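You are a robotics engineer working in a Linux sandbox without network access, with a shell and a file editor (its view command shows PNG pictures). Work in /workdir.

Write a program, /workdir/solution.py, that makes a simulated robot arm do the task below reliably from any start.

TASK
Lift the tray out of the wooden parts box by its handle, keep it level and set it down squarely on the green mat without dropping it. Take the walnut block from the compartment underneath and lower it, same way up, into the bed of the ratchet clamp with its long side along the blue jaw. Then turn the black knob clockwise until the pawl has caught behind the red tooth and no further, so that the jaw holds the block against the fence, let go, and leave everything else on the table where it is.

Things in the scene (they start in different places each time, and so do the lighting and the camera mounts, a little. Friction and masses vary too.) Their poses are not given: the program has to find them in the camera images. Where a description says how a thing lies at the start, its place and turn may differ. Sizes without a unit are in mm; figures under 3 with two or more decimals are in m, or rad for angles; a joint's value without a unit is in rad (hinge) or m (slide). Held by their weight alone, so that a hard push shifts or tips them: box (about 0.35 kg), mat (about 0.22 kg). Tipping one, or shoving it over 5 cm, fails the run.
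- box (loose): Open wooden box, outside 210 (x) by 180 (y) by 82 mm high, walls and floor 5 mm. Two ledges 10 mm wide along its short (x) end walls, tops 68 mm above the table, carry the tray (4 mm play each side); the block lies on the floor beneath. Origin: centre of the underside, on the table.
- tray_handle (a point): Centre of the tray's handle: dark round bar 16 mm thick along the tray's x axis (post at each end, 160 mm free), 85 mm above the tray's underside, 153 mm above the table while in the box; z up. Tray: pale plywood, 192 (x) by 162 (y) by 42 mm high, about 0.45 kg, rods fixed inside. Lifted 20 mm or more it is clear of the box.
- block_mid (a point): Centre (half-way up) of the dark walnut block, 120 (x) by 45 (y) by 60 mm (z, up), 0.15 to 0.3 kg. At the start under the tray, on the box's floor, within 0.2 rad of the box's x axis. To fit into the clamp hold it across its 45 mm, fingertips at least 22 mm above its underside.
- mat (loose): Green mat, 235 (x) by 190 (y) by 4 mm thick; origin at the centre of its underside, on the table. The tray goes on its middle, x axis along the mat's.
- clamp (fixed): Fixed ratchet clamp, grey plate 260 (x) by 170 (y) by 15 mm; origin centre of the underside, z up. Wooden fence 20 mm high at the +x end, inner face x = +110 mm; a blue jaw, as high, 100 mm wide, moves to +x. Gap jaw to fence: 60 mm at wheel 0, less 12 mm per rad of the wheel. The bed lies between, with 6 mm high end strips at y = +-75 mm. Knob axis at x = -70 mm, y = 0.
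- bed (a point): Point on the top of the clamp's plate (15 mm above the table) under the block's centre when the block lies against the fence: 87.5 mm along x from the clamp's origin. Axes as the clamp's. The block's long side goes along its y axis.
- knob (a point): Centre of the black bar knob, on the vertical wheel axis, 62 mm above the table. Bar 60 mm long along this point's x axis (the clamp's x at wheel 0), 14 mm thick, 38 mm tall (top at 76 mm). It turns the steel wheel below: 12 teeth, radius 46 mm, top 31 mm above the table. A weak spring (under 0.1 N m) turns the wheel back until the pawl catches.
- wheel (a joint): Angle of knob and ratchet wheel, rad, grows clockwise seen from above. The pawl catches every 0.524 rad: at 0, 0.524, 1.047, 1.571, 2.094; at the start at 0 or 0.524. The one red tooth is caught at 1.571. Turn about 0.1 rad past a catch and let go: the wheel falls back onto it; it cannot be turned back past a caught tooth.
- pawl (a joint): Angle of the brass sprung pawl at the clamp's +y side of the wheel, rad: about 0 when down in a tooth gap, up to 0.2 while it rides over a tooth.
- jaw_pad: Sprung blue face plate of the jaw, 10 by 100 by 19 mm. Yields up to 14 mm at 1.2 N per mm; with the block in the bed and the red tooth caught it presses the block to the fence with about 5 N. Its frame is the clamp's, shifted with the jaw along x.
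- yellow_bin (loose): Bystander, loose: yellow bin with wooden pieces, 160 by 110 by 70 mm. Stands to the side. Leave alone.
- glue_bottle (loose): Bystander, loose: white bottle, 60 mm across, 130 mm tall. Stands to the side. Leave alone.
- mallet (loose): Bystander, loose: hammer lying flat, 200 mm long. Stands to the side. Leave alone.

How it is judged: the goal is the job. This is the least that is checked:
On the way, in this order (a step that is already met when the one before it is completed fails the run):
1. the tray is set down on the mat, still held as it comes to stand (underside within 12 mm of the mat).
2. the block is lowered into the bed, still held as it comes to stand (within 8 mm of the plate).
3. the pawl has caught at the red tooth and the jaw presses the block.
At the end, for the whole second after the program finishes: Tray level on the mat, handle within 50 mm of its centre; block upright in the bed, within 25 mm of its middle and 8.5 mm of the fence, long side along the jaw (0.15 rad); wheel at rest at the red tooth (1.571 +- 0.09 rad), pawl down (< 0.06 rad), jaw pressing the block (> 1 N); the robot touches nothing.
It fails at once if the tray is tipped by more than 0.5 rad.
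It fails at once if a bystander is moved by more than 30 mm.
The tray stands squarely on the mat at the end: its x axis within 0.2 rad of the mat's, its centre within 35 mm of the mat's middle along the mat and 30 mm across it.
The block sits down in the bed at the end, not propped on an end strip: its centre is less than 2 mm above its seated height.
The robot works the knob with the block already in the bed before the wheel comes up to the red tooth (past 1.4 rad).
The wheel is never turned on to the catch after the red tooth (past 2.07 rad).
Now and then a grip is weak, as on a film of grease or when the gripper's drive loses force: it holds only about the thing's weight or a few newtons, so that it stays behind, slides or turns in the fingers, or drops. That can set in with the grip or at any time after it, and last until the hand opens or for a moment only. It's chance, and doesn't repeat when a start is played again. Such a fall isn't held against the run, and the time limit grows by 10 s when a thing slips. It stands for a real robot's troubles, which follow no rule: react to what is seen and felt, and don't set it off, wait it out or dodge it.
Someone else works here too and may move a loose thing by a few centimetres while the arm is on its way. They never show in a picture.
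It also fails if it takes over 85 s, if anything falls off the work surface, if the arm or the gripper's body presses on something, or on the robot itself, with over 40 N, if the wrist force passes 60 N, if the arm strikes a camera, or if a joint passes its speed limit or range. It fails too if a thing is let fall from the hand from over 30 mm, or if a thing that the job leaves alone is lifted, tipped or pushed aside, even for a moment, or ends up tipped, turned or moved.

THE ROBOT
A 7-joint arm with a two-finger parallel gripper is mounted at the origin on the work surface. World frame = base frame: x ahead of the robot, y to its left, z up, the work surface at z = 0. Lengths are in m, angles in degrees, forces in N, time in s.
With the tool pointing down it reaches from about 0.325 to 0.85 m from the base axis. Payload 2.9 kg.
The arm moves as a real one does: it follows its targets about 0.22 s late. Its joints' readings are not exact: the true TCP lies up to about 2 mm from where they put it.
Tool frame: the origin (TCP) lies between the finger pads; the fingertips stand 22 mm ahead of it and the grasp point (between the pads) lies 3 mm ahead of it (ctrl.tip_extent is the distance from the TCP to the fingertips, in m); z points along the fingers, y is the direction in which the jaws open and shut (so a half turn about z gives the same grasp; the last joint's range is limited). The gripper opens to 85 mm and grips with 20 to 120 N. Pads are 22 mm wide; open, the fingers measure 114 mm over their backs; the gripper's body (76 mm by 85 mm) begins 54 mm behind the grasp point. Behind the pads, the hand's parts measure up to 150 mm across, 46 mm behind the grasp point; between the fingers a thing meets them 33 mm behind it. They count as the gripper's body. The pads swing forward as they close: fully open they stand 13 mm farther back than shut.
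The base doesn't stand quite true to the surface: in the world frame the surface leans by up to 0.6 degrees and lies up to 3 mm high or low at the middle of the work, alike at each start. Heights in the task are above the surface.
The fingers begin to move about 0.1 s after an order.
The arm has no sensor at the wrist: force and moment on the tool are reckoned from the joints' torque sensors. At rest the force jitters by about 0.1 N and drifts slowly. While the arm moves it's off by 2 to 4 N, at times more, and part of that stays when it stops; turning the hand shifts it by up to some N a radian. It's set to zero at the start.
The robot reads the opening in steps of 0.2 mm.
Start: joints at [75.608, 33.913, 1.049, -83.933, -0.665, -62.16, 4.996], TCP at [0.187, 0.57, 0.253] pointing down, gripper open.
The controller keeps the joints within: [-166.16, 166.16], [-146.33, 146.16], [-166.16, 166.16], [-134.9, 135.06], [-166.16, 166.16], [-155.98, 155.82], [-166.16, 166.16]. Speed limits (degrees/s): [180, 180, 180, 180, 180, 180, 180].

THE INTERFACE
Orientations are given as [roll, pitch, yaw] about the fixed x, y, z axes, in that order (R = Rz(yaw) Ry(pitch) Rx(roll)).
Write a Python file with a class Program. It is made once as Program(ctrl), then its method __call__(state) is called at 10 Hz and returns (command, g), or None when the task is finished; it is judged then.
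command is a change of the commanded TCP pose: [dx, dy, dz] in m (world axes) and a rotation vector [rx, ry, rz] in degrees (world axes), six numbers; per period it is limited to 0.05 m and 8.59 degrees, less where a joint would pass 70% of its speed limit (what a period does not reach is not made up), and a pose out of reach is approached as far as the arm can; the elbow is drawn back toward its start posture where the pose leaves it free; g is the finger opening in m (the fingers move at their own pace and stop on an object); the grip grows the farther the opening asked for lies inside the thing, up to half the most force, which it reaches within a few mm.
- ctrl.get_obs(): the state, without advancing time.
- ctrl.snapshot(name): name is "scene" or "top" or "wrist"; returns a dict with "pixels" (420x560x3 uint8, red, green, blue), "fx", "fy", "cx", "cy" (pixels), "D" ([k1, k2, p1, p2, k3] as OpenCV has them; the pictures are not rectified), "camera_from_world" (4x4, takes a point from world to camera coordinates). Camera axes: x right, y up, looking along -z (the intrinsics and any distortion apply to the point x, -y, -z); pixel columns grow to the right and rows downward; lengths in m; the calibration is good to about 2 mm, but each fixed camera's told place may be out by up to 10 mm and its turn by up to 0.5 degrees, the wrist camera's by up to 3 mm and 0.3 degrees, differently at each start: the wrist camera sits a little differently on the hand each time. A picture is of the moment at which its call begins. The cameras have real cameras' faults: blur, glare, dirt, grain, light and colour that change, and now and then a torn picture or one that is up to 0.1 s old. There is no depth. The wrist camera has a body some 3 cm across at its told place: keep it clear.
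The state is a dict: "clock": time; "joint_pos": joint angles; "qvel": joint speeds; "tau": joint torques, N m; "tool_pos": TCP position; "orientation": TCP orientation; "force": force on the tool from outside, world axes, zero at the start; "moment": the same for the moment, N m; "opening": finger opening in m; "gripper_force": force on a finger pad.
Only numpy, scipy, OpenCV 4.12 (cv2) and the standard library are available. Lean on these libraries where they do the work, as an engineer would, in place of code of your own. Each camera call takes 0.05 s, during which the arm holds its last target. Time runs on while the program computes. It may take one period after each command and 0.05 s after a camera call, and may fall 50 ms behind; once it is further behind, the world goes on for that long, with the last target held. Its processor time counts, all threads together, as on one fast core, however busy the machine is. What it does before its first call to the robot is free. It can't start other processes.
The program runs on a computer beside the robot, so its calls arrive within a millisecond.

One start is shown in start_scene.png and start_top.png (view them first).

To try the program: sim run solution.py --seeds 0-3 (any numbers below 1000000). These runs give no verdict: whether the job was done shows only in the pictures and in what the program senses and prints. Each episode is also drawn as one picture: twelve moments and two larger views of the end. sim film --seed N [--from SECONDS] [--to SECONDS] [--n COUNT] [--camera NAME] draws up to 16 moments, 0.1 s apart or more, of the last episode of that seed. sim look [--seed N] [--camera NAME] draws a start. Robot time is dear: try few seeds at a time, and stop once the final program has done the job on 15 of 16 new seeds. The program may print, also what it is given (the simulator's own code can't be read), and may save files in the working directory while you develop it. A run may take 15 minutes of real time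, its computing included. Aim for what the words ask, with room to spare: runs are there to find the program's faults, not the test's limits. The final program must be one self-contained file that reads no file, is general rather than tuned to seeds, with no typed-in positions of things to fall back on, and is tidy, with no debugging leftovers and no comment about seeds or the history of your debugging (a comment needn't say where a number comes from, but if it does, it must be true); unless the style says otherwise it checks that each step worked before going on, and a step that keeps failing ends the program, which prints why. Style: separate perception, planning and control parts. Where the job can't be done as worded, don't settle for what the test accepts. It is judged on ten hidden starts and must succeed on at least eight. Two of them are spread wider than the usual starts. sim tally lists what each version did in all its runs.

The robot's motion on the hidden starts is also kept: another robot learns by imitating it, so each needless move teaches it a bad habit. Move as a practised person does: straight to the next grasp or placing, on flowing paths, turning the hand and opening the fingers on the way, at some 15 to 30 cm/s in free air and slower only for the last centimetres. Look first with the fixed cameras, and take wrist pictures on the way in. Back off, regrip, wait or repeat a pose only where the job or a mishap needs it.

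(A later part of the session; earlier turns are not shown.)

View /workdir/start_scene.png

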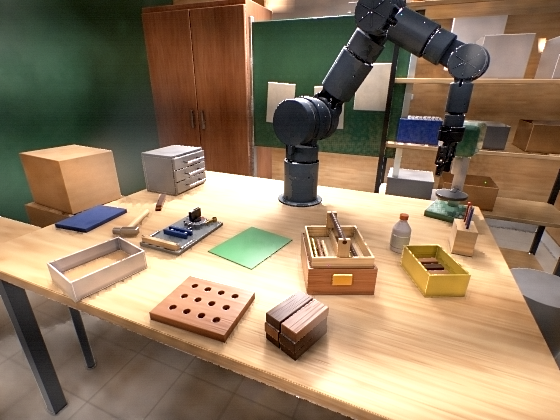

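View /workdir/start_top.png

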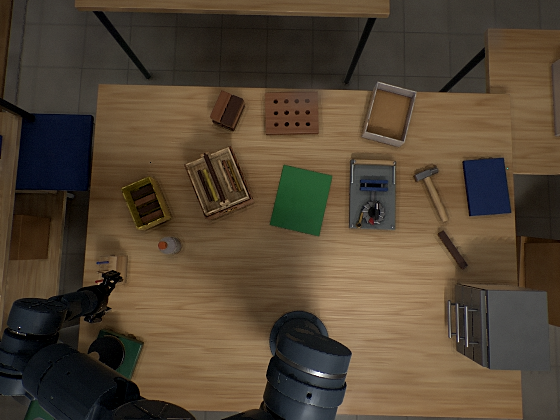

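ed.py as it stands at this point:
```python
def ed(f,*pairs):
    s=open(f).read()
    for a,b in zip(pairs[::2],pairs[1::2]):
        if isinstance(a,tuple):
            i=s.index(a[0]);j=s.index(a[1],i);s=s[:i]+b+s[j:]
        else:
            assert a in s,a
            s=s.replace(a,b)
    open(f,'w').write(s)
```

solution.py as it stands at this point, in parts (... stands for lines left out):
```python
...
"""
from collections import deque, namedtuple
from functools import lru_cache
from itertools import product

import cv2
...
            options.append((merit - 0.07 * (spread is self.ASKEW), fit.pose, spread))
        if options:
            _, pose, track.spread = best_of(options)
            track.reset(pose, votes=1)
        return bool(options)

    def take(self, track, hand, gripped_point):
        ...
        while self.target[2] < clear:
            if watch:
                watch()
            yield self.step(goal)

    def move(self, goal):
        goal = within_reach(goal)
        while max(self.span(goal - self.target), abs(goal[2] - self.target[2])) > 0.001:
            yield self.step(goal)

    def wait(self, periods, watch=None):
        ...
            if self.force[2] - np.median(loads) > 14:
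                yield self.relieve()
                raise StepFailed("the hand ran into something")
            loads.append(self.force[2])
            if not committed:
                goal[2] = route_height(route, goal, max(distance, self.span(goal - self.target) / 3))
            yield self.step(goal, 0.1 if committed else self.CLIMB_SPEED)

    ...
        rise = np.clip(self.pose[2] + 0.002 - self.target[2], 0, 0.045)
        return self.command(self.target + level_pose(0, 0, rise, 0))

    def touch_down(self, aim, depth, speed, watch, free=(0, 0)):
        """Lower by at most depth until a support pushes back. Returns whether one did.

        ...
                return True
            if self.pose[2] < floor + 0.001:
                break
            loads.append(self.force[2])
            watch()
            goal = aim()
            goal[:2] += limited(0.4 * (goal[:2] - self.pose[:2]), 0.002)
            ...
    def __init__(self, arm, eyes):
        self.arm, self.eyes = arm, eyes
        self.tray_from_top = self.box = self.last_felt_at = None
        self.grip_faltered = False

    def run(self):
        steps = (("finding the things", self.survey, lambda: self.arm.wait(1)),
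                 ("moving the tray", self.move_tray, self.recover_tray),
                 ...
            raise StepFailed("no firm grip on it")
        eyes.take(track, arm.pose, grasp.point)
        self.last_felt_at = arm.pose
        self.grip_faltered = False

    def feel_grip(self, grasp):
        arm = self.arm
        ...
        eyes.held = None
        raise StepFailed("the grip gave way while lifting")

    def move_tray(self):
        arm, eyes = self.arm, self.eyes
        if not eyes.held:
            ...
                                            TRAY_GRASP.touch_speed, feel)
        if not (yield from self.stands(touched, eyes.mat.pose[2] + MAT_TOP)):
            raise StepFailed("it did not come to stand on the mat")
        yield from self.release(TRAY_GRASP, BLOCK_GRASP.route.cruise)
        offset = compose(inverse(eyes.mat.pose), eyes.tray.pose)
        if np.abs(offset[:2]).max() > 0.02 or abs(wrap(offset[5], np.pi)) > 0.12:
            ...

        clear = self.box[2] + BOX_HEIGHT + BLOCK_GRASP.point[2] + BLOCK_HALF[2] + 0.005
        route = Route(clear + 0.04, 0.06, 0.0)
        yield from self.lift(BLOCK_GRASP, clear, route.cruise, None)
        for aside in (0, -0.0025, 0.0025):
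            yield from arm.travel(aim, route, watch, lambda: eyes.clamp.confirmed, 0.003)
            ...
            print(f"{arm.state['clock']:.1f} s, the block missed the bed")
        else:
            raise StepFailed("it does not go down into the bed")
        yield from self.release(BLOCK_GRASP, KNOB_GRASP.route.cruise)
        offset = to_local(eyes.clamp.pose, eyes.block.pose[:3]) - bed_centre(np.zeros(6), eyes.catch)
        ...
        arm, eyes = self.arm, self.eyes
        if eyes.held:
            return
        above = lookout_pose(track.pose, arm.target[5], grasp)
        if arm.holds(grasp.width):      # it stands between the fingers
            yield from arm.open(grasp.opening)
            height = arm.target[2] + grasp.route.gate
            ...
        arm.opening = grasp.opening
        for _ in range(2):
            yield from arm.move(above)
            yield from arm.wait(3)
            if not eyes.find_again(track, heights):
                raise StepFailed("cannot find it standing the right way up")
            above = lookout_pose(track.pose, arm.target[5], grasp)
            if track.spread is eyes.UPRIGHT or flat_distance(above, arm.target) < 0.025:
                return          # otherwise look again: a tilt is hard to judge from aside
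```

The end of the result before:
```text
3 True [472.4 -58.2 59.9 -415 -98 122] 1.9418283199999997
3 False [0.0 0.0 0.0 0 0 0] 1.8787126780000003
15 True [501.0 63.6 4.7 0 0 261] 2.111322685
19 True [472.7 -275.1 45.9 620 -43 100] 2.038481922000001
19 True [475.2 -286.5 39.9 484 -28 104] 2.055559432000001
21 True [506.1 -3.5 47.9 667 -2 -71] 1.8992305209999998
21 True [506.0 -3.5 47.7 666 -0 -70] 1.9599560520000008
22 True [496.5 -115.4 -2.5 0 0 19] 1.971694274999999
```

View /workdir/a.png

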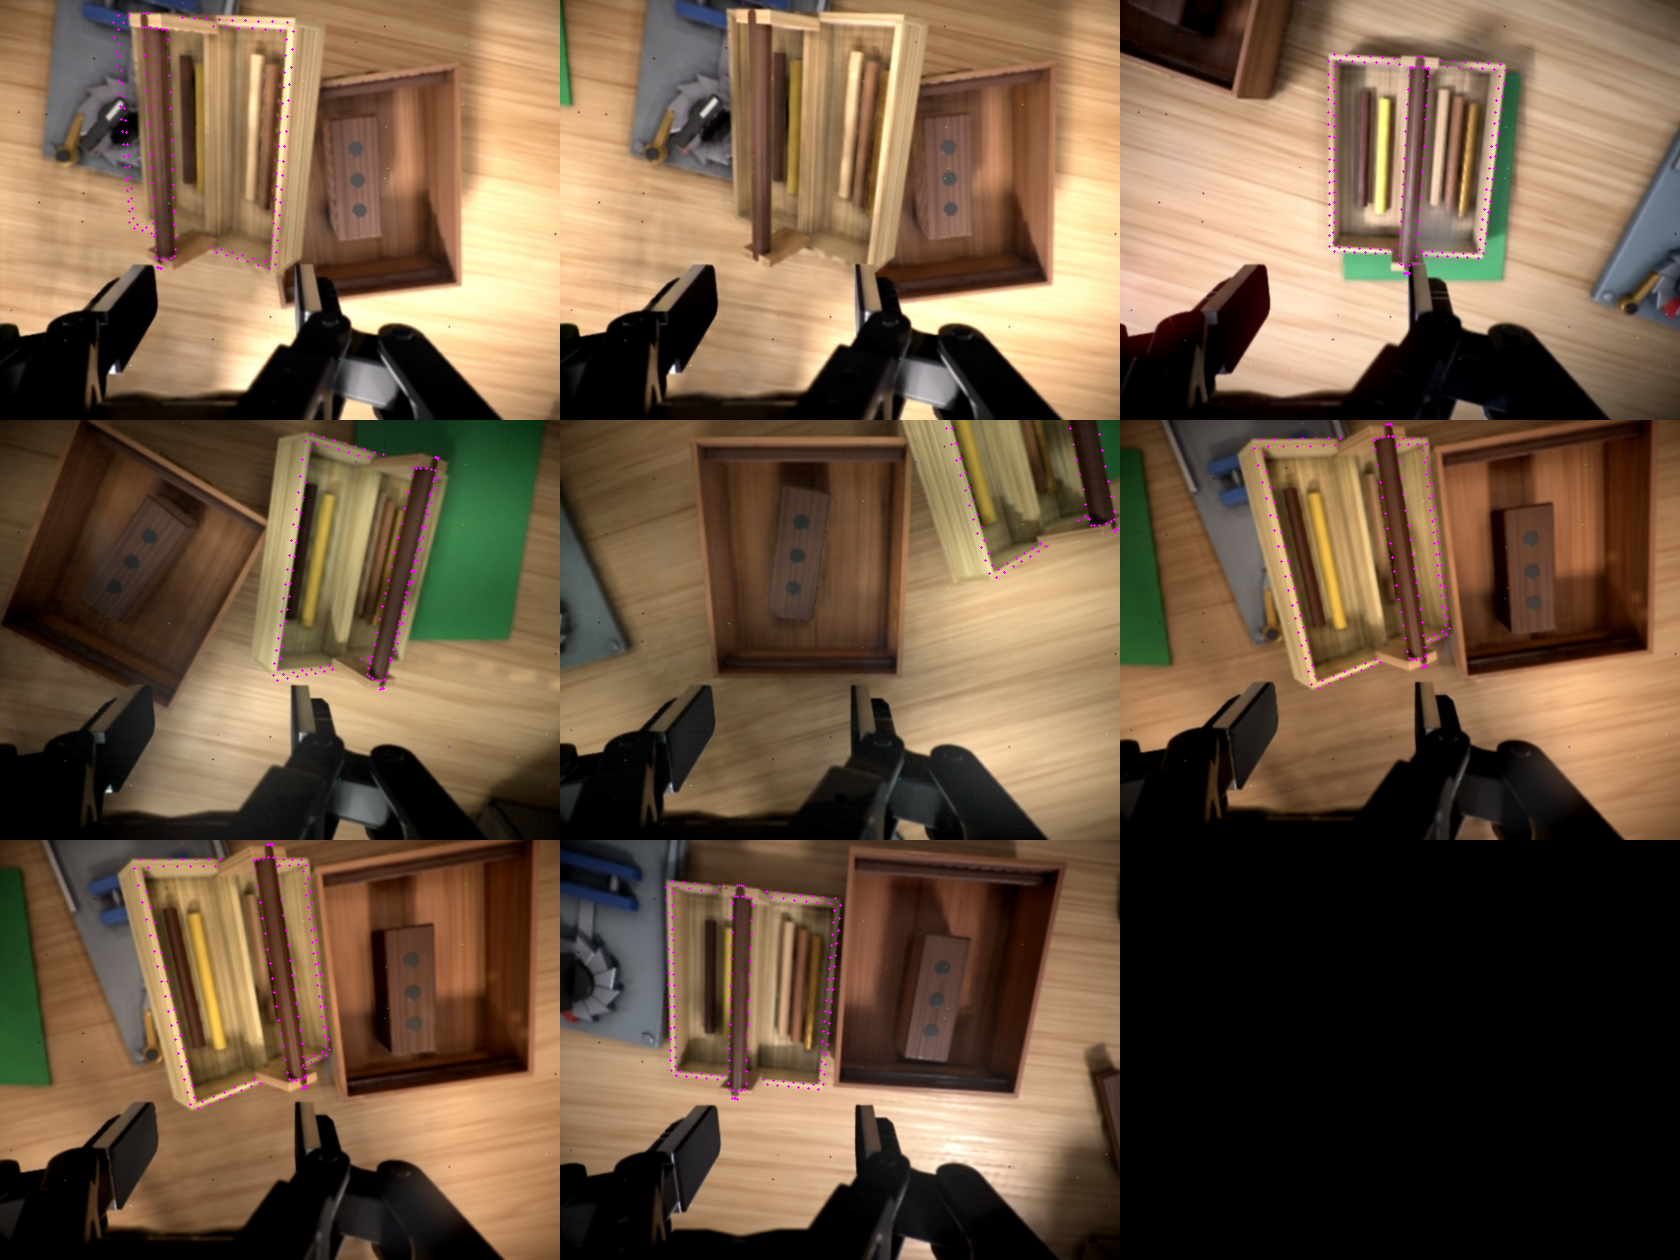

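```bash
cd /workdir; python3 - <<'E'
from ed import ed
ed('p2.py',"            track.reset(pose, votes=1)\n","            track.support = max(track.support, 0.42)\n            track.reset(pose, votes=1)\n")
ed('p3.py',('    def lift(','    def move_tray'),'''    def lift(self, grasp, clear, cruise, look=None):
        """Lift straight up, and level a thing that lay askew."""
        arm = self.arm
        start = arm.target.copy()
        for command in arm.rise(max(clear, start[2] + 0.02), cruise, look):
            yield command
            if not arm.firm:
                yield from self.put_back(grasp, start)
                raise StepFailed("the grip gave way while lifting")
        if np.abs(start[3:5]).max() > TILT_NOISE:
            yield from arm.move(level_pose(*start[:2], cruise + 0.02, start[5]))

    def put_back(self, grasp, start):
        """Lower a loosely held thing to where it stood, unless it has already slipped out."""
        arm = self.arm
        yield from arm.wait(3)
        lifted = arm.target[2] - start[2]
        margin = min(lifted, 0.02)
        for command in chain(arm.move(start + level_pose(0, 0, margin, 0), 0.06),
                             arm.touch_down(start.copy, margin, 1.5 * grasp.touch_speed)):
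            yield command
            if not arm.holds(grasp.width):
                yield arm.relieve()
                break
        self.left_standing = lifted < 0.07 or arm.holds(grasp.width)
        self.eyes.held = None

''',"        yield from arm.wait(3)\n        lifted","        yield from arm.wait(3)\n        lifted",
"        for command in chain(arm.move(start + level_pose(0, 0, margin, 0), 0.06),\n                             arm.touch_down(start.copy, margin, 1.5 * grasp.touch_speed)):\n            yield command\n            if not arm.holds(grasp.width):\n                yield arm.relieve()\n                break\n",
"        lowering = chain(arm.move(start + level_pose(0, 0, margin, 0), 0.06),\n                         arm.touch_down(start.copy, margin, 1.3 * grasp.touch_speed))\n        while arm.holds(grasp.width) and (command := next(lowering, None)):\n            yield command\n        yield arm.relieve()\n",
"        self.grip_faltered = False\n\n    def run","        self.grip_faltered = self.left_standing = False\n\n    def run",
"def move(self, goal):","def move(self, goal, climb_speed=CLIMB_SPEED):","> 0.001:\n            yield self.step(goal)","> 0.001:\n            yield self.step(goal, climb_speed)",
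"speed, watch, free","speed, watch=None, free","            loads.append(self.force[2])\n            watch()","            loads.append(self.force[2])\n            if watch:\n                watch()",
"route.cruise, None)","route.cruise)",
('        above = lookout_pose(track.pose, arm.target[5], grasp)\n        if arm.holds','class Program'),'''        standing, self.left_standing = self.left_standing or arm.holds(grasp.width), False
        if standing or arm.state["opening"] > grasp.width:
            yield from arm.open(grasp.opening)
        if standing:
            height = to_world(track.pose, grasp.point)[2] + grasp.route.gate
            yield from arm.rise(height - 0.002, height)
            track.reset(track.pose)
            yield from arm.wait(3, lambda: eyes.follow(track, arm.pose))
            if track.confirmed:
                return
        above = lookout_pose(track.pose, arm.target[5], grasp)
        yield from arm.rise(min(arm.target[2] + 0.04, above[2]), above[2])
        arm.opening = grasp.opening
        if not (yield from self.look_for(track, grasp, heights)):
            raise StepFailed("cannot find it standing the right way up")
        aside = flat_distance(lookout_pose(track.pose, arm.target[5], grasp), arm.target)
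        if track.spread is eyes.ASKEW and aside > 0.04:     # a tilt is hard to judge from aside
            yield from self.look_for(track, grasp, heights)

    def look_for(self, track, grasp, heights):
        yield from self.arm.move(lookout_pose(track.pose, self.arm.target[5], grasp))
        yield from self.arm.wait(3)
        return self.eyes.find_again(track, heights)


''')
ed('p1.py',"import product","import chain, product")
E
cat p1.py p2.py p3.py > solution.py; awk 'length>100{print FILENAME": "FNR}' p?.py; cat p2.py
```

```bash
cd /workdir; cat p3.py
```

```text
p2.py: 7
p2.py: 257
p2.py: 258
p3.py: 164
p3.py: 220
p3.py: 470
def best_of(results):
    return max(results, key=lambda result: result[0])


def is_plywood(view, tray):
    """The box's rim looks like the tray's, but only the tray is yellower than the rest."""
    inside = np.array(list(product(np.linspace(-0.06, 0.06, 9), np.linspace(-0.06, 0.06, 25), [0.04])))
    colours = view.sample(view.project(to_world(tray, inside))[None])
    yellow, usual = (pixels[..., 1] - pixels[..., 0] for pixels in (colours, view.image[::8, ::8]))
    return np.mean(yellow > np.nanmedian(usual)) > 0.4


def finger_solids(opening):
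    """Cuboids in the hand's frame that cover the gripper in the wrist picture."""
    half, tip = opening / 2, -finger_reach(opening)
    left = np.array([[[-0.011, half, tip], [0.011, half + 0.016, tip + 0.055]],
                     [[-0.016, half - 0.002, tip + 0.049], [0.016, 0.075, 0.06]],
                     [[-0.016, 0.0, tip + 0.066], [0.016, 0.075, 0.07]]])
    return np.concatenate([left, np.sort(left * [1, -1, 1], axis=1)])


class Track:
    """A resting thing's pose: the median of the last fits, which outvotes a bad picture."""

    def __init__(self, model, pose, spread, support, coverage):
        self.model, self.spread = model, spread
        self.support, self.coverage = support, coverage
        self.reset(pose)

    def reset(self, pose, votes=0):
        self.pose = pose
        self.heights = pose[2] + np.linspace(-0.008, 0.008, 5)
        self.fits = [pose] * votes
        self.confirmed = False

    def accepts(self, fit):
        return fit.support > self.support and fit.coverage > self.coverage

    def update(self, view, reach, turn=0):
        score, pose = view.search(self.model, self.pose, reach, 0.04)
        if turn and not self.confirmed:
            score, pose = best_of([(score, pose),
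                                   view.search(self.model, self.pose, reach, turn, 0.005)])
        starts = [pose]
        if self.spread[2]:
            starts = [best_of(view.search(self.model, view.at_height(pose, z), 0.004, 0, 0.002)
                              for z in self.heights)[1], self.pose]
        fit = max((view.refine(self.model, start, self.spread) for start in starts),
                  key=lambda fit: fit.support)
        self.confirmed = False
        if self.accepts(fit):
            self.fits.append(fit.pose)
            self.pose = np.median(self.fits[-3:], axis=0)
            close = [flat_distance(pose, self.pose) < 0.003 for pose in self.fits[-3:]]
            self.pose[2] = np.median(self.fits[-7:], axis=0)[2]
            self.confirmed = close[-1] and sum(close) >= 2


class Perception:
    """Keeps the poses of the tray, mat, block and clamp, and of what the hand holds."""

    PLANAR = (0.01, 0.01, 0, 0, 0, 0.1)
    RESTING = (0.01, 0.01, 0.002, 0, 0, 0.1)
    UPRIGHT = (0.01, 0.01, 0.01, 0, 0, 0.1)
    ASKEW = (0.01, 0.01, 0.01, 0.1, 0.1, 0.1)
    IN_HAND = (0.002, 0.002, 0.002, 0.005, 0.03, 0.005)
    FAR_SPANS = (2, 1.5, 1.5)

    def __init__(self, ctrl):
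        self.ctrl = ctrl
        self.shifts = {name: np.zeros(3) for name in ("top", "scene", "wrist")}
        self.tray = self.mat = self.block = self.clamp = None
        self.catch_votes = np.zeros(len(WHEELS))
        self.held = None            # the Track of the thing in the hand
        self.grips = deque(maxlen=3)
        self.grip_bias = np.zeros(6)
        self.slid = False           # whether it has moved in the fingers
        self.pictures = 0
        self.mat_sightings = {}     # where each fixed camera last saw the mat

    @property
    def catch(self):
        return int(self.catch_votes.argmax())

    @property
    def grip(self):
        """The held thing's pose in the hand's frame."""
        return np.median(self.grips, axis=0)

    def fixed_view(self, name):
        self.pictures += 1
        return View(self.ctrl.snapshot(name), self.shifts[name])

    def wrist_view(self):
        """A wrist picture in which the fingers and the held thing are blanked out."""
        self.pictures += 1
        state = self.ctrl.get_obs()
        hand = hand_pose(state)
        view = View(self.ctrl.snapshot("wrist"), rotation(hand).apply(self.shifts["wrist"]), 1.0)
        view.hide(finger_solids(state["opening"]), hand, 0.0015)
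        if self.held:
            self.follow_grip(view, hand)
            view.hide(self.held.model.solids, compose(hand, self.grip), 0.0015)
        return view

    def follow_grip(self, view, hand):
        """Keep the grip as it was unless the thing has clearly slid or turned."""
        model, grip = self.held.model, self.grip

        def fitted(start):
            fit = view.refine(model, start, self.IN_HAND, (10, 5, 3))
            return fit.support, compose(inverse(hand), fit.pose) - self.grip_bias

        def changed(other):
            return np.linalg.norm((other - grip)[:3]) > 0.006 or abs(other[4] - grip[4]) > 0.09

        support, seen = fitted(compose(hand, grip))
        if support < 0.55 or changed(seen):
            slides = (compose(np.array([0, 0, -drop, 0, pitch, 0]), grip)
                      for drop, pitch in product(np.arange(-0.012, 0.025, 0.006), (-0.2, 0, 0.2)))
            start = best_of(view.search(model, compose(hand, slide), 0.004, 0, 0.002)
                            for slide in slides)[1]
            support, seen = best_of([(support + 0.08, seen), fitted(start)])
        self.grips.append(seen if support > 0.5 and changed(seen) else grip)
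        self.slid |= changed(self.grip)

    def align_wrist_camera(self):
        """The open fingers show how far the wrist camera sits from its told place."""
        state = self.ctrl.get_obs()
        hand, pads = hand_pose(state), pads_model(state["opening"])
        view = View(self.ctrl.snapshot("wrist"), blur=1.0)
        fit = view.refine(pads, view.search(pads, hand, 0.005, 0, 0.001)[1],
                          (0.003, 0.003, 0.001, 0, 0, 0))
        if fit.support > 0.6:
            self.shifts["wrist"] = limited(-to_local(hand, fit.pose[:3]), 0.004)
        return fit.support > 0.6

    def survey(self):
        """Find everything with the fixed cameras. Returns the names of what is missing."""
        top, scene = self.fixed_view("top"), self.fixed_view("scene")
        mat = best_of(top.search(MAT, pose, 0.012, 0.05)
                      for pose in top.candidates(MAT, (-1, 1, 0), 0.0, 2))
        clamp = best_of(
            (*top.search(CLAMPS[catch], pose + level_pose(0, 0, 0, flip), 0.012, 0.05), catch)
            for pose in top.candidates(CLAMPS[0], (-1, 0, 1), 0.0, 2)
            for flip, catch in product((0, np.pi), (0, 1)))
        trays = [top.search(PACKED_TRAY, pose, 0.012, 0.05)
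                 for pose in top.candidates(TRAY, (0, 1, 0), TRAY_SEAT, 10)
                 if min(flat_distance(pose, mat[1]), flat_distance(pose, clamp[1])) > 0.15]
        trays = sorted(trays, key=lambda result: -result[0])[:3]
        if not trays:
            return ["tray"]
        tray = best_of((0.7 * score + 0.3 * scene.search(PACKED_TRAY, pose, 0.032, 0)[0], pose)
                       for score, pose in trays)

        def sharpened(model, found):
            return top.refine(model, found[1], self.PLANAR, self.FAR_SPANS).pose

        self.catch_votes = 0.3 * np.eye(len(WHEELS))[clamp[2]]
        model = CLAMPS[self.catch]
        self.clamp = Track(model, sharpened(model, clamp), self.RESTING, 0.4, 0.35)
        self.mat = Track(MAT, sharpened(MAT, mat), (0.003, 0.003, 0, 0, 0, 0.03), 0.7, 0.05)
        self.tray = Track(PACKED_TRAY, sharpened(TRAY, tray), self.RESTING, 0.3, 0.5)
        self.mat_sightings = {"top": self.mat.pose}
        score, pose = scene.search(MAT, self.mat.pose, 0.04, 0.04)
        if score > 0.25:
            self.shifts["scene"] += self.mat.pose[:3] - pose[:3]
            self.mat_sightings["scene"] = self.mat.pose
        scores = (("mat", mat[0], 0.25), ("clamp", clamp[0], 0.25), ("tray", tray[0], 0.15))
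        return [name for name, score, least in scores if score < least]

    def align_fixed_cameras(self, tray_from_top):
        """Correct the top camera by the wrist's sight of the tray, unless that was moved."""
        error = self.tray.pose - tray_from_top
        if np.linalg.norm(error[:2]) > 0.017 or abs(error[5]) > 0.04:
            error[:2] = 0
        shift = level_pose(*error[:2], np.clip(error[2], -0.005, 0.005), 0)
        for name in self.mat_sightings:
            self.shifts[name] += shift[:3]
            self.mat_sightings[name] = self.mat.pose + shift
        self.mat.reset(self.mat.pose + shift, votes=2)
        self.clamp.reset(self.clamp.pose + shift)

    def expect_block(self, box):
        middle = box + level_pose(0, 0, BOX_FLOOR + BLOCK_HALF[2], 0)
        self.block = Track(BLOCK, middle, self.RESTING, 0.48, 0.5)

    def follow(self, track, hand):
        """On the way to a loose thing: keep its pose fresh once the wrist camera has it."""
        if flat_distance(hand, track.pose) < 0.19:
            reach, turn = (0.016, 0) if track.spread is self.ASKEW else (0.056, 0.25)
            track.update(self.wrist_view(), reach, turn)

    def follow_mat(self, hand):
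        """The held tray hides most of the mat from the wrist, so the fixed cameras help."""
        near = flat_distance(hand, self.mat.pose) < 0.15
        side = "scene" if "scene" in self.mat_sightings else "top"
        name = ("wrist", side, "wrist", "wrist" if near else "top")[self.pictures % 4]
        if name == "wrist":
            view = self.wrist_view()
            if flat_distance(hand, self.mat.pose) < 0.3:
                self.mat.update(view, 0.048)
            return
        view = self.fixed_view(name)
        view.hide(TRAY.solids, compose(hand, self.grip), 0.01)
        view.hide_bluish(-0.06)     # the grey arm, and glare
        _, pose = view.search(MAT, self.mat.pose, 0.072, 0.3, 0.008)
        pose, support, coverage = view.refine(MAT, pose, self.PLANAR, self.FAR_SPANS)
        if support > 0.5 and support * coverage > 0.27:
            before, self.mat_sightings[name] = self.mat_sightings[name], pose
            if (flat_distance(pose, before) > 0.01 or flat_distance(pose, self.mat.pose) > 0.02
                    or abs(pose[5] - self.mat.pose[5]) > 0.08):
                self.mat.reset(pose, votes=2)

    def look_at_released(self, track):
        view = self.wrist_view()
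        track.update(view, 0.008)
        if track is self.tray:
            view.hide(TRAY.solids, track.pose, 0.0015)
            self.mat.update(view, 0.048)

    def follow_clamp(self, hand):
        view = self.wrist_view()
        if not self.held:
            view.hide(BLOCK.solids, self.block.pose, 0.002)
        if flat_distance(hand, self.clamp.pose) < 0.2:
            self.clamp.update(view, 0.012 if self.clamp.confirmed else 0.04)
            if self.clamp.fits:
                self.read_wheel(view)

    def read_wheel(self, view):
        """Vote on the catch by the knob's white stripe and the red tooth."""
        scores = np.array([view.search(wheel, self.clamp.pose, 0.007, 0, 0.0012)[0]
                           for wheel in WHEELS])
        second, first = np.sort(scores)[-2:]
        if first - second > 0.15:
            self.catch_votes *= 0.7
            self.catch_votes[scores.argmax()] += first - second
            self.clamp.model = CLAMPS[self.catch]

    def find_again(self, track, heights):
        """Search the wrist picture for a fallen thing, which may lie askew.

        The scene camera, looking from the side, helps to settle its height.
        """
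        view, scene, model = self.wrist_view(), self.fixed_view("scene"), track.model
        view.hide_bluish(0.25)      # the jaw, which is shaped much like the block
        places = [view.search(model, pose, 0.008, 0.08) for z in heights[::2]
                  for pose in view.candidates(model, (-0.5, 1, 0.5), z, 4)]
        distinct = []
        for _, pose in sorted(places, key=lambda result: -result[0]):
            if model is TRAY and not is_plywood(view, pose):
                continue
            if all(flat_distance(pose, other) > 0.025 for other in distinct):
                distinct.append(pose)
        tilts = product(0.22 * np.arange(-3, 4), 0.2 * np.arange(-2, 3))
        guesses = [*product(distinct[:1], heights, tilts), *product(distinct[1:3], heights, [(0, 0)])]
        found = [view.search(model, view.at_height(place, z) + [0, 0, 0, *tilt, 0], 0.04, 0.12, 0.005)
                 for place, z, tilt in guesses]
        starts = [pose for _, pose in sorted(found, key=lambda result: -result[0])]
        options = []
        for start in starts[:8] + [pose for pose in starts if not pose[3:5].any()][:2]:
            spread = self.ASKEW if start[3:5].any() else self.UPRIGHT
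            fit = view.refine(model, start, spread, (10, 6, 3, 2))
            if fit.support < 0.53 or fit.coverage < 0.5 or np.abs(fit.pose[3:5]).max() > 0.8:
                continue
            if to_world(fit.pose, cuboid_corners(*model.solids[0]))[:, 2].min() < -0.014:
                continue
            if model is BLOCK and view.search(DOTS, fit.pose, 0, 0, 0.003)[0] < 0.4:
                continue
            merit = fit.support + 0.4 * scene.search(model, fit.pose, 0.012, 0)[0]
            options.append((merit - 0.07 * (spread is self.ASKEW), fit.pose, spread))
        if options:
            _, pose, track.spread = best_of(options)
            track.support = max(track.support, 0.42)
            track.reset(pose, votes=1)
        return bool(options)

    def take(self, track, hand, gripped_point):
        """Start following a gripped thing, which the fingers have centred and squared."""
        grip = compose(inverse(hand), track.pose)
        grip[5] -= wrap(grip[5], np.pi)
        grip[1] -= to_world(grip, gripped_point)[1]
        fit = self.wrist_view().refine(track.model, compose(hand, grip), self.IN_HAND, (10, 5, 3))
        bias = wrap(compose(inverse(hand), fit.pose) - grip)
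        self.grip_bias = np.r_[limited(bias[:3], 0.006), limited(bias[3:], 0.06)]
        self.held, self.slid = track, False
        self.grips.extend([grip] * 3)

    def let_go(self, hand):
        if self.held:
            x, y, z, _, _, yaw = compose(hand, self.grip)
            self.held.reset(level_pose(x, y, z, yaw))
            self.held.spread = self.RESTING
        self.held = None
```

```text
# ---------------------------------------------------------------------------
# Planning
# ---------------------------------------------------------------------------

# The hand crosses at the height cruise and sinks over the last stretch, funnel, to
# gate above its goal. It goes lower only when it is lined up.
Route = namedtuple("Route", "cruise funnel gate")

# How a thing is handled: where it is gripped, the opening before and on it, the way
# there, and the speed at which it may meet a support.
Grasp = namedtuple("Grasp", "point opening width route touch_speed")
TRAY_GRASP = Grasp(HANDLE, 0.055, 0.015, Route(0.255, 0.12, 0.045), 0.009)
BLOCK_GRASP = Grasp(np.array([0.0, 0.0, 0.016]), 0.066, 0.044, Route(0.18, 0.12, 0.065), 0.012)
KNOB_GRASP = Grasp(KNOB + [0, 0, 0.006], 0.042, 0.013, Route(0.125, 0.06, 0.04), None)

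LAST_JOINT_RANGE = np.radians(155)
KNOB_OVERTURN = 0.13
TILT_NOISE = 0.06
LANDING = 0.007             # the stretch above a support that is covered by feel


def reachable_yaw(place, yaw, near):
    """Of the yaws that give the same grasp, the one closest to near that the wrist allows."""
    bearing = np.arctan2(place[1], place[0])
    options = bearing + wrap(yaw - bearing, np.pi) + np.pi * np.arange(-1, 2)
    options = options[np.abs(options - bearing) < LAST_JOINT_RANGE]
    return options[np.abs(options - near).argmin()]


def grasp_pose(thing, point, near):
    hand = np.r_[to_world(thing, point), thing[3:]]
    hand[5] = reachable_yaw(hand, thing[5], near)
    hand[3:5] *= np.cos(hand[5] - thing[5]) * (np.abs(hand[3:5]) > TILT_NOISE)
    return hand


def on_approach(goal, height):
    """Shift a tilted hand's goal so that from this height it closes in along its fingers."""
    axis = rotation(goal).apply([0, 0, 1])
    return goal + level_pose(*(axis[:2] / axis[2] * height), 0, 0)


def placing_pose(place, yaw, grip, near):
    """The hand pose that brings the held thing, level, to a place."""
    grip = grip.copy()
    grip[3:5] *= np.abs(grip[3:5]) > TILT_NOISE
    grip[5] = wrap(grip[5], np.pi)
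    yaw = reachable_yaw(place, yaw, near)
    hand = compose(level_pose(*place, yaw), inverse(grip))
    hand[5] = yaw + wrap(hand[5] - yaw)
    return hand


def tray_landing(mat, grip, near, margin):
    return placing_pose(to_world(mat, [0, 0, MAT_TOP + margin]), mat[5], grip, near)


def bed_centre(clamp, catch):
    """The seated block's centre, half-way between the jaw and the fence."""
    return to_world(clamp, [FENCE_X - jaw_gap(catch) / 2, 0, PLATE_TOP + BLOCK_HALF[2]])


def block_landing(clamp, catch, grip, margin, aside):
    """Just above the fence, turned so that the wrist camera is on the jaw's side."""
    place = bed_centre(clamp, catch) + rotation(clamp).apply([aside, 0, FENCE_HEIGHT + margin])
    yaw = clamp[5] - np.pi / 2
    return placing_pose(place, yaw, grip, yaw)


def knob_turn(catch):
    return (RED_CATCH - catch) * TOOTH + KNOB_OVERTURN


def knob_grasp(clamp, catch):
    """The grasp whose turn lies most nearly in the middle of the wrist's range."""
    place = to_world(clamp, KNOB_GRASP.point)
    half_turn = knob_turn(catch) / 2
    middle = reachable_yaw(place, clamp[5] - catch * TOOTH - half_turn,
                           np.arctan2(place[1], place[0]) - 0.25)
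    return level_pose(*place, middle + half_turn)


def lookout_pose(place, yaw, grasp):
    """A hand pose from which the wrist camera overlooks a place, clear of the fingers."""
    x, y = place[:2] - 0.04 * np.array([np.cos(yaw), np.sin(yaw)])
    return level_pose(x, y, grasp.route.cruise + 0.11, yaw)


def within_reach(hand):
    radius = np.linalg.norm(hand[:2])
    return np.r_[hand[:2] * np.clip(radius, REACH[0] + 0.01, REACH[1]) / radius, hand[2:]]


def route_height(route, goal, distance):
    gate = goal[2] + route.gate
    return np.interp(distance, [0.015, route.funnel], [gate, max(route.cruise, gate)])


# ---------------------------------------------------------------------------
# Control
# ---------------------------------------------------------------------------

def hand_pose(state):
    tool = Rotation.from_euler("xyz", state["orientation"], degrees=True)
    return np.r_[state["tool_pos"], (tool * Rotation.from_euler("x", np.pi)).as_euler("xyz")]


class Arm:
    """Motion primitives. Each is a generator that yields one command per period."""

    SPEED = 0.28
    CLIMB_SPEED = 0.18
    ACCELERATION = 0.7
    BRAKING = 0.5
    LEVER = 0.3                 # m of travel that count as much as a radian of turn
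    SIDEWAYS = np.array([1, 1, 0, LEVER, LEVER, LEVER])

    def __init__(self, ctrl):
        self.ctrl = ctrl
        self.state = ctrl.get_obs()
        self.target = self.pose
        self.velocity = np.zeros(6)
        self.opening = self.state["opening"]
        self.sent_at = self.state["clock"]

    @property
    def pose(self):
        return hand_pose(self.state)

    @property
    def force(self):
        return np.asarray(self.state["force"])

    @property
    def firm(self):
        return self.state["gripper_force"] > 42

    def period(self):
        """The time since the last command, which a picture lengthens."""
        return float(np.clip(self.ctrl.get_obs()["clock"] - self.sent_at, 0.1, 0.155))

    def command(self, target):
        turn = (rotation(target) * rotation(self.target).inv()).as_rotvec(degrees=True)
        change = np.r_[target[:3] - self.target[:3], turn]
        self.target = target
        self.sent_at = self.ctrl.get_obs()["clock"]
        return change, self.opening

    def hold(self):
        self.velocity[:] = 0
        return self.command(self.target)

    def span(self, difference):
        """The length of a sideways move, or of its turn if that takes longer."""
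        scaled = difference * self.SIDEWAYS
        return max(np.linalg.norm(scaled[:2]), np.linalg.norm(scaled[3:]), 1e-9)

    def step(self, goal, climb_speed=CLIMB_SPEED):
        """One period's move toward a goal, within the limits on speed and acceleration."""
        dt = self.period()

        def pace(distance, top):
            slack = self.BRAKING * dt / 2
            return min(top, distance / dt, np.sqrt(2 * self.BRAKING * distance + slack ** 2) - slack)

        error = goal - self.target
        wanted = error * pace(self.span(error), self.SPEED) / self.span(error)
        wanted[2] = np.sign(error[2]) * pace(abs(error[2]), climb_speed)
        change, most = wanted - self.velocity, self.ACCELERATION * dt
        climb = np.clip(change[2], -most, most)
        change *= min(1.0, most / self.span(change))
        change[2] = climb
        self.velocity += change
        target = self.target + self.velocity * dt
        return self.command(within_reach(target))

    def rise(self, clear, cruise, watch=None):
        """Go straight up and return, still moving, once past the height clear."""
        goal = self.target.copy()
        goal[2] = max(cruise, clear + 0.002)
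        while self.target[2] < clear:
            if watch:
                watch()
            yield self.step(goal)

    def move(self, goal, climb_speed=CLIMB_SPEED):
        goal = within_reach(goal)
        while max(self.span(goal - self.target), abs(goal[2] - self.target[2])) > 0.001:
            yield self.step(goal, climb_speed)

    def wait(self, periods, watch=None):
        for _ in range(periods):
            yield self.hold()
            if watch:
                watch()

    def travel(self, aim, route, watch, ready, tolerance=0.05):
        """Follow a route to aim(), which may change while watch() takes pictures."""
        committed, waited = False, 0
        loads = deque([self.force[2]], maxlen=8)
        while True:
            watch()
            goal = aim()
            distance = flat_distance(goal, self.target)
            arrived = self.span(goal - self.target) < 0.008
            if arrived and not committed:
                waited += 1
                slack = tolerance * (1 + waited / 15)
                committed = ready() and flat_distance(goal, self.pose) < slack
                if waited > 18:
                    raise StepFailed("could not line up on it")
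            committed = committed and distance < 0.012
            if committed and abs(goal[2] - self.target[2]) < 0.0015:
                return
            if self.force[2] - np.median(loads) > 14:
                yield self.relieve()
                raise StepFailed("the hand ran into something")
            loads.append(self.force[2])
            if not committed:
                goal[2] = route_height(route, goal, max(distance, self.span(goal - self.target) / 3))
            yield self.step(goal, 0.1 if committed else self.CLIMB_SPEED)

    def relieve(self):
        """Take the target back up to just above the hand, which unloads a contact."""
        self.velocity[:] = 0
        rise = np.clip(self.pose[2] + 0.002 - self.target[2], 0, 0.045)
        return self.command(self.target + level_pose(0, 0, rise, 0))

    def touch_down(self, aim, depth, speed, watch=None, free=(0, 0)):
        """Lower by at most depth until a support pushes back. Returns whether one did.

        Between the depths free no contact is expected, and the hand moves faster.
        """
        start = self.target[2]
        floor = start - depth
        loads = [self.force[2]]
        for _ in range(60):
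            push = self.force[2] - np.median(loads)
            if push > 5:
                yield self.relieve()
                return True
            if self.pose[2] < floor + 0.001:
                break
            loads.append(self.force[2])
            if watch:
                watch()
            goal = aim()
            goal[:2] += limited(0.4 * (goal[:2] - self.pose[:2]), 0.002)
            goal[2] = floor
            brisk = free[0] < start - self.target[2] < free[1]
            yield self.step(goal, speed * (0.5 if push > 2.2 else 2 if brisk else 1))
        return False

    def close(self, goal, width):
        """Finish the move and grip. Returns whether a thing of that width is held firmly."""
        for _ in range(8):
            if abs(self.pose[2] - goal[2]) < 0.007:
                break
            yield self.step(goal)
        self.opening = max(0.0, width - 0.02)
        eased = goal + level_pose(0, 0, 0.002, 0)       # the arm overshoots after a descent
        for count in range(12):
            before = self.state["opening"]
            yield self.step(eased)
            if self.firm or (count >= 3 and before - self.state["opening"] < 0.001):
                break
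        return self.holds(width) and self.firm

    def holds(self, width):
        return abs(self.state["opening"] - width) < 0.006

    def open(self, opening):
        """Open the fingers, and return as soon as they are clear of what they held."""
        clear = min(self.state["opening"] + 0.012, opening - 0.002)
        self.opening = opening
        for _ in range(10):
            if self.state["opening"] >= clear:
                return
            yield self.hold()

    def twist(self, angle):
        """Turn the hand about the vertical, giving way to forces on it."""
        goal = self.target + level_pose(0, 0, 0, angle)
        for _ in range(45):
            if abs(wrap(self.pose[5] - goal[5])) < 0.02:
                return
            goal[:3] += limited((self.force - limited(self.force, 6.0)) * 4e-5, 0.0007)
            yield self.step(goal)


# ---------------------------------------------------------------------------
# The job
# ---------------------------------------------------------------------------

class Job:
    ATTEMPTS = 4

    def __init__(self, arm, eyes):
        self.arm, self.eyes = arm, eyes
        self.tray_from_top = self.box = self.last_felt_at = None
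        self.grip_faltered = self.left_standing = False

    def run(self):
        steps = (("finding the things", self.survey, lambda: self.arm.wait(1)),
                 ("moving the tray", self.move_tray, self.recover_tray),
                 ("moving the block", self.move_block, self.recover_block),
                 ("turning the knob", self.turn_knob, self.leave_knob))
        for name, step, recover in steps:
            for attempt in range(self.ATTEMPTS):
                try:
                    if attempt:
                        yield from recover()
                    yield from step()
                    break
                except StepFailed as failure:
                    print(f"{self.arm.state['clock']:.1f} s, {name}: {failure}")
            else:
                print(f"Stopping: {name} failed {self.ATTEMPTS} times.")
                return
        print("Done: tray on the mat, block in the clamp, pawl behind the red tooth.")

    def survey(self):
        for _ in range(3):
            if self.eyes.align_wrist_camera():
                break
            yield self.arm.hold()
        missing = self.eyes.survey()
        if missing:
            raise StepFailed("cannot see the " + " or the ".join(missing))
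        self.tray_from_top = self.eyes.tray.pose

    def pick(self, track, grasp):
        arm, eyes = self.arm, self.eyes
        bearing = np.arctan2(track.pose[1], track.pose[0])
        fallen = track.spread is not eyes.RESTING
        near = reachable_yaw(track.pose, track.pose[5], arm.target[5] if fallen else bearing / 2)

        def aim():
            goal = grasp_pose(track.pose, grasp.point, near)
            return on_approach(goal, np.clip(arm.target[2] - goal[2] - 0.01, 0, grasp.route.gate))

        def watch():
            if arm.pose[2] > aim()[2] + 0.025:
                eyes.follow(track, arm.pose)

        arm.opening = grasp.opening
        yield from arm.travel(aim, grasp.route, watch, lambda: track.confirmed)
        if not (yield from arm.close(aim(), grasp.width)):
            raise StepFailed("no firm grip on it")
        eyes.take(track, arm.pose, grasp.point)
        self.last_felt_at = arm.pose
        self.grip_faltered = False

    def feel_grip(self, grasp):
        arm = self.arm
        if not arm.holds(grasp.width):
            self.eyes.let_go(self.last_felt_at)
            raise StepFailed("it slipped out of the fingers")
        if arm.state["gripper_force"] > 1:
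            self.last_felt_at = arm.pose
        self.grip_faltered |= not arm.firm

    def margin(self):
        """How far above a support to start feeling for it: more if the grip is in doubt."""
        return LANDING * (2.5 if self.grip_faltered or self.eyes.slid else 1)

    def lift(self, grasp, clear, cruise, look=None):
        """Lift straight up, and level a thing that lay askew."""
        arm = self.arm
        start = arm.target.copy()
        for command in arm.rise(max(clear, start[2] + 0.02), cruise, look):
            yield command
            if not arm.firm:
                yield from self.put_back(grasp, start)
                raise StepFailed("the grip gave way while lifting")
        if np.abs(start[3:5]).max() > TILT_NOISE:
            yield from arm.move(level_pose(*start[:2], cruise + 0.02, start[5]))

    def put_back(self, grasp, start):
        """Lower a loosely held thing to where it stood, unless it has already slipped out."""
        arm = self.arm
        yield from arm.wait(3)
        lifted = arm.target[2] - start[2]
        margin = min(lifted, 0.02)
        lowering = chain(arm.move(start + level_pose(0, 0, margin, 0), 0.06),
                         arm.touch_down(start.copy, margin, 1.3 * grasp.touch_speed))
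        while arm.holds(grasp.width) and (command := next(lowering, None)):
            yield command
        yield arm.relieve()
        self.left_standing = lifted < 0.07 or arm.holds(grasp.width)
        self.eyes.held = None

    def move_tray(self):
        arm, eyes = self.arm, self.eyes
        if not eyes.held:
            yield from self.pick(eyes.tray, TRAY_GRASP)
        if self.box is None:
            self.box = eyes.tray.pose - level_pose(0, 0, TRAY_SEAT, 0)
            eyes.align_fixed_cameras(self.tray_from_top)
            eyes.expect_block(self.box)
            eyes.tray.model = TRAY
        near = arm.target[5]

        def aim():
            return tray_landing(eyes.mat.pose, eyes.grip, near, self.margin())

        def feel():
            self.feel_grip(TRAY_GRASP)

        def watch():
            feel()
            eyes.follow_mat(arm.pose)

        clear = self.box[2] + BOX_HEIGHT + HANDLE[2] + 0.018
        route = Route(clear + 0.018, 0.04, 0.03)
        yield from self.lift(TRAY_GRASP, clear, route.cruise, lambda: eyes.follow_mat(arm.pose))
        yield from arm.travel(aim, route, watch, lambda: True)
        touched = yield from arm.touch_down(aim, self.margin() + 0.014,
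                                            TRAY_GRASP.touch_speed, feel)
        if not (yield from self.stands(touched, eyes.mat.pose[2] + MAT_TOP)):
            raise StepFailed("it did not come to stand on the mat")
        yield from self.release(TRAY_GRASP, BLOCK_GRASP.route.cruise)
        offset = compose(inverse(eyes.mat.pose), eyes.tray.pose)
        if np.abs(offset[:2]).max() > 0.02 or abs(wrap(offset[5], np.pi)) > 0.12:
            raise StepFailed("it does not stand squarely on the mat")

    def stands(self, touched, height):
        """Whether the held thing has come to stand at the height it should."""
        if not touched:     # in a weak grip it slides up the fingers instead of pushing back
            yield from self.arm.wait(2, self.eyes.wrist_view)
        return abs(compose(self.arm.pose, self.eyes.grip)[2] - height) < 0.011

    def release(self, grasp, cruise):
        """Let go, and look at the thing while the hand rises clear of it."""
        arm, eyes, track = self.arm, self.eyes, self.eyes.held
        eyes.let_go(arm.pose)
        yield from arm.open(grasp.opening)
        yield from arm.rise(arm.target[2] + 0.038, cruise, lambda: eyes.look_at_released(track))

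    def move_block(self):
        arm, eyes = self.arm, self.eyes
        if not eyes.held:
            yield from self.pick(eyes.block, BLOCK_GRASP)

        def aim():
            return block_landing(eyes.clamp.pose, eyes.catch, eyes.grip, self.margin(), aside)

        def feel():
            self.feel_grip(BLOCK_GRASP)

        def watch():
            feel()
            eyes.follow_clamp(arm.pose)

        clear = self.box[2] + BOX_HEIGHT + BLOCK_GRASP.point[2] + BLOCK_HALF[2] + 0.005
        route = Route(clear + 0.04, 0.06, 0.0)
        yield from self.lift(BLOCK_GRASP, clear, route.cruise)
        for aside in (0, -0.0025, 0.0025):
            yield from arm.travel(aim, route, watch, lambda: eyes.clamp.confirmed, 0.003)
            margin = self.margin()
            touched = yield from arm.touch_down(aim, margin + FENCE_HEIGHT + 0.01,
                                                BLOCK_GRASP.touch_speed, feel,
                                                (margin + 0.003, FENCE_HEIGHT))
            if (yield from self.stands(touched, bed_centre(eyes.clamp.pose, eyes.catch)[2])):
                break
            print(f"{arm.state['clock']:.1f} s, the block missed the bed")
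        else:
            raise StepFailed("it does not go down into the bed")
        yield from self.release(BLOCK_GRASP, KNOB_GRASP.route.cruise)
        offset = to_local(eyes.clamp.pose, eyes.block.pose[:3]) - bed_centre(np.zeros(6), eyes.catch)
        if (np.abs(offset) > (0.009, 0.014, 0.012)).any():
            raise StepFailed("it does not sit in the bed")

    def turn_knob(self):
        arm, eyes = self.arm, self.eyes

        def aim():
            return knob_grasp(eyes.clamp.pose, eyes.catch)

        def watch():
            if flat_distance(arm.pose, eyes.block.pose) > 0.04:
                arm.opening = KNOB_GRASP.opening
            if arm.pose[2] > aim()[2] + 0.025:
                eyes.follow_clamp(arm.pose)

        if eyes.catch < RED_CATCH:
            yield from arm.travel(aim, KNOB_GRASP.route, watch, lambda: eyes.clamp.confirmed)
            if not (yield from arm.close(aim(), KNOB_GRASP.width)):
                raise StepFailed("no firm grip on it")
            yield from arm.twist(-knob_turn(eyes.catch))
            yield from self.leave_knob()
        if eyes.catch != RED_CATCH:
            raise StepFailed(f"the pawl is seen at catch {eyes.catch}, not at the red tooth")

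    def leave_knob(self):
        """Let go of the knob, rise, and read where the wheel has come to rest."""
        arm, eyes = self.arm, self.eyes
        yield from arm.open(KNOB_GRASP.opening)
        height = KNOB_GRASP.route.cruise + 0.02
        yield from arm.rise(height - 0.002, height)
        eyes.catch_votes *= 0.01
        yield from arm.wait(3, lambda: eyes.read_wheel(eyes.wrist_view()))

    def recover_tray(self):
        yield from self.recover(self.eyes.tray, TRAY_GRASP, np.linspace(0.0, 0.092, 5))

    def recover_block(self):
        yield from self.recover(self.eyes.block, BLOCK_GRASP, np.linspace(0.028, 0.088, 5))

    def recover(self, track, grasp, heights):
        """After a mishap with a thing that is no longer held: get clear and find it again."""
        arm, eyes = self.arm, self.eyes
        if eyes.held:
            return
        standing, self.left_standing = self.left_standing or arm.holds(grasp.width), False
        if standing or arm.state["opening"] > grasp.width:
            yield from arm.open(grasp.opening)
        if standing:
            height = to_world(track.pose, grasp.point)[2] + grasp.route.gate
            yield from arm.rise(height - 0.002, height)
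            track.reset(track.pose)
            yield from arm.wait(3, lambda: eyes.follow(track, arm.pose))
            if track.confirmed:
                return
        above = lookout_pose(track.pose, arm.target[5], grasp)
        yield from arm.rise(min(arm.target[2] + 0.04, above[2]), above[2])
        arm.opening = grasp.opening
        if not (yield from self.look_for(track, grasp, heights)):
            raise StepFailed("cannot find it standing the right way up")
        aside = flat_distance(lookout_pose(track.pose, arm.target[5], grasp), arm.target)
        if track.spread is eyes.ASKEW and aside > 0.04:     # a tilt is hard to judge from aside
            yield from self.look_for(track, grasp, heights)

    def look_for(self, track, grasp, heights):
        yield from self.arm.move(lookout_pose(track.pose, self.arm.target[5], grasp))
        yield from self.arm.wait(3)
        return self.eyes.find_again(track, heights)


class Program:
    def __init__(self, ctrl):
        self.arm = Arm(ctrl)
        self.commands = Job(self.arm, Perception(ctrl)).run()

    def __call__(self, state):
        self.arm.state = state
        return next(self.commands, None)
```

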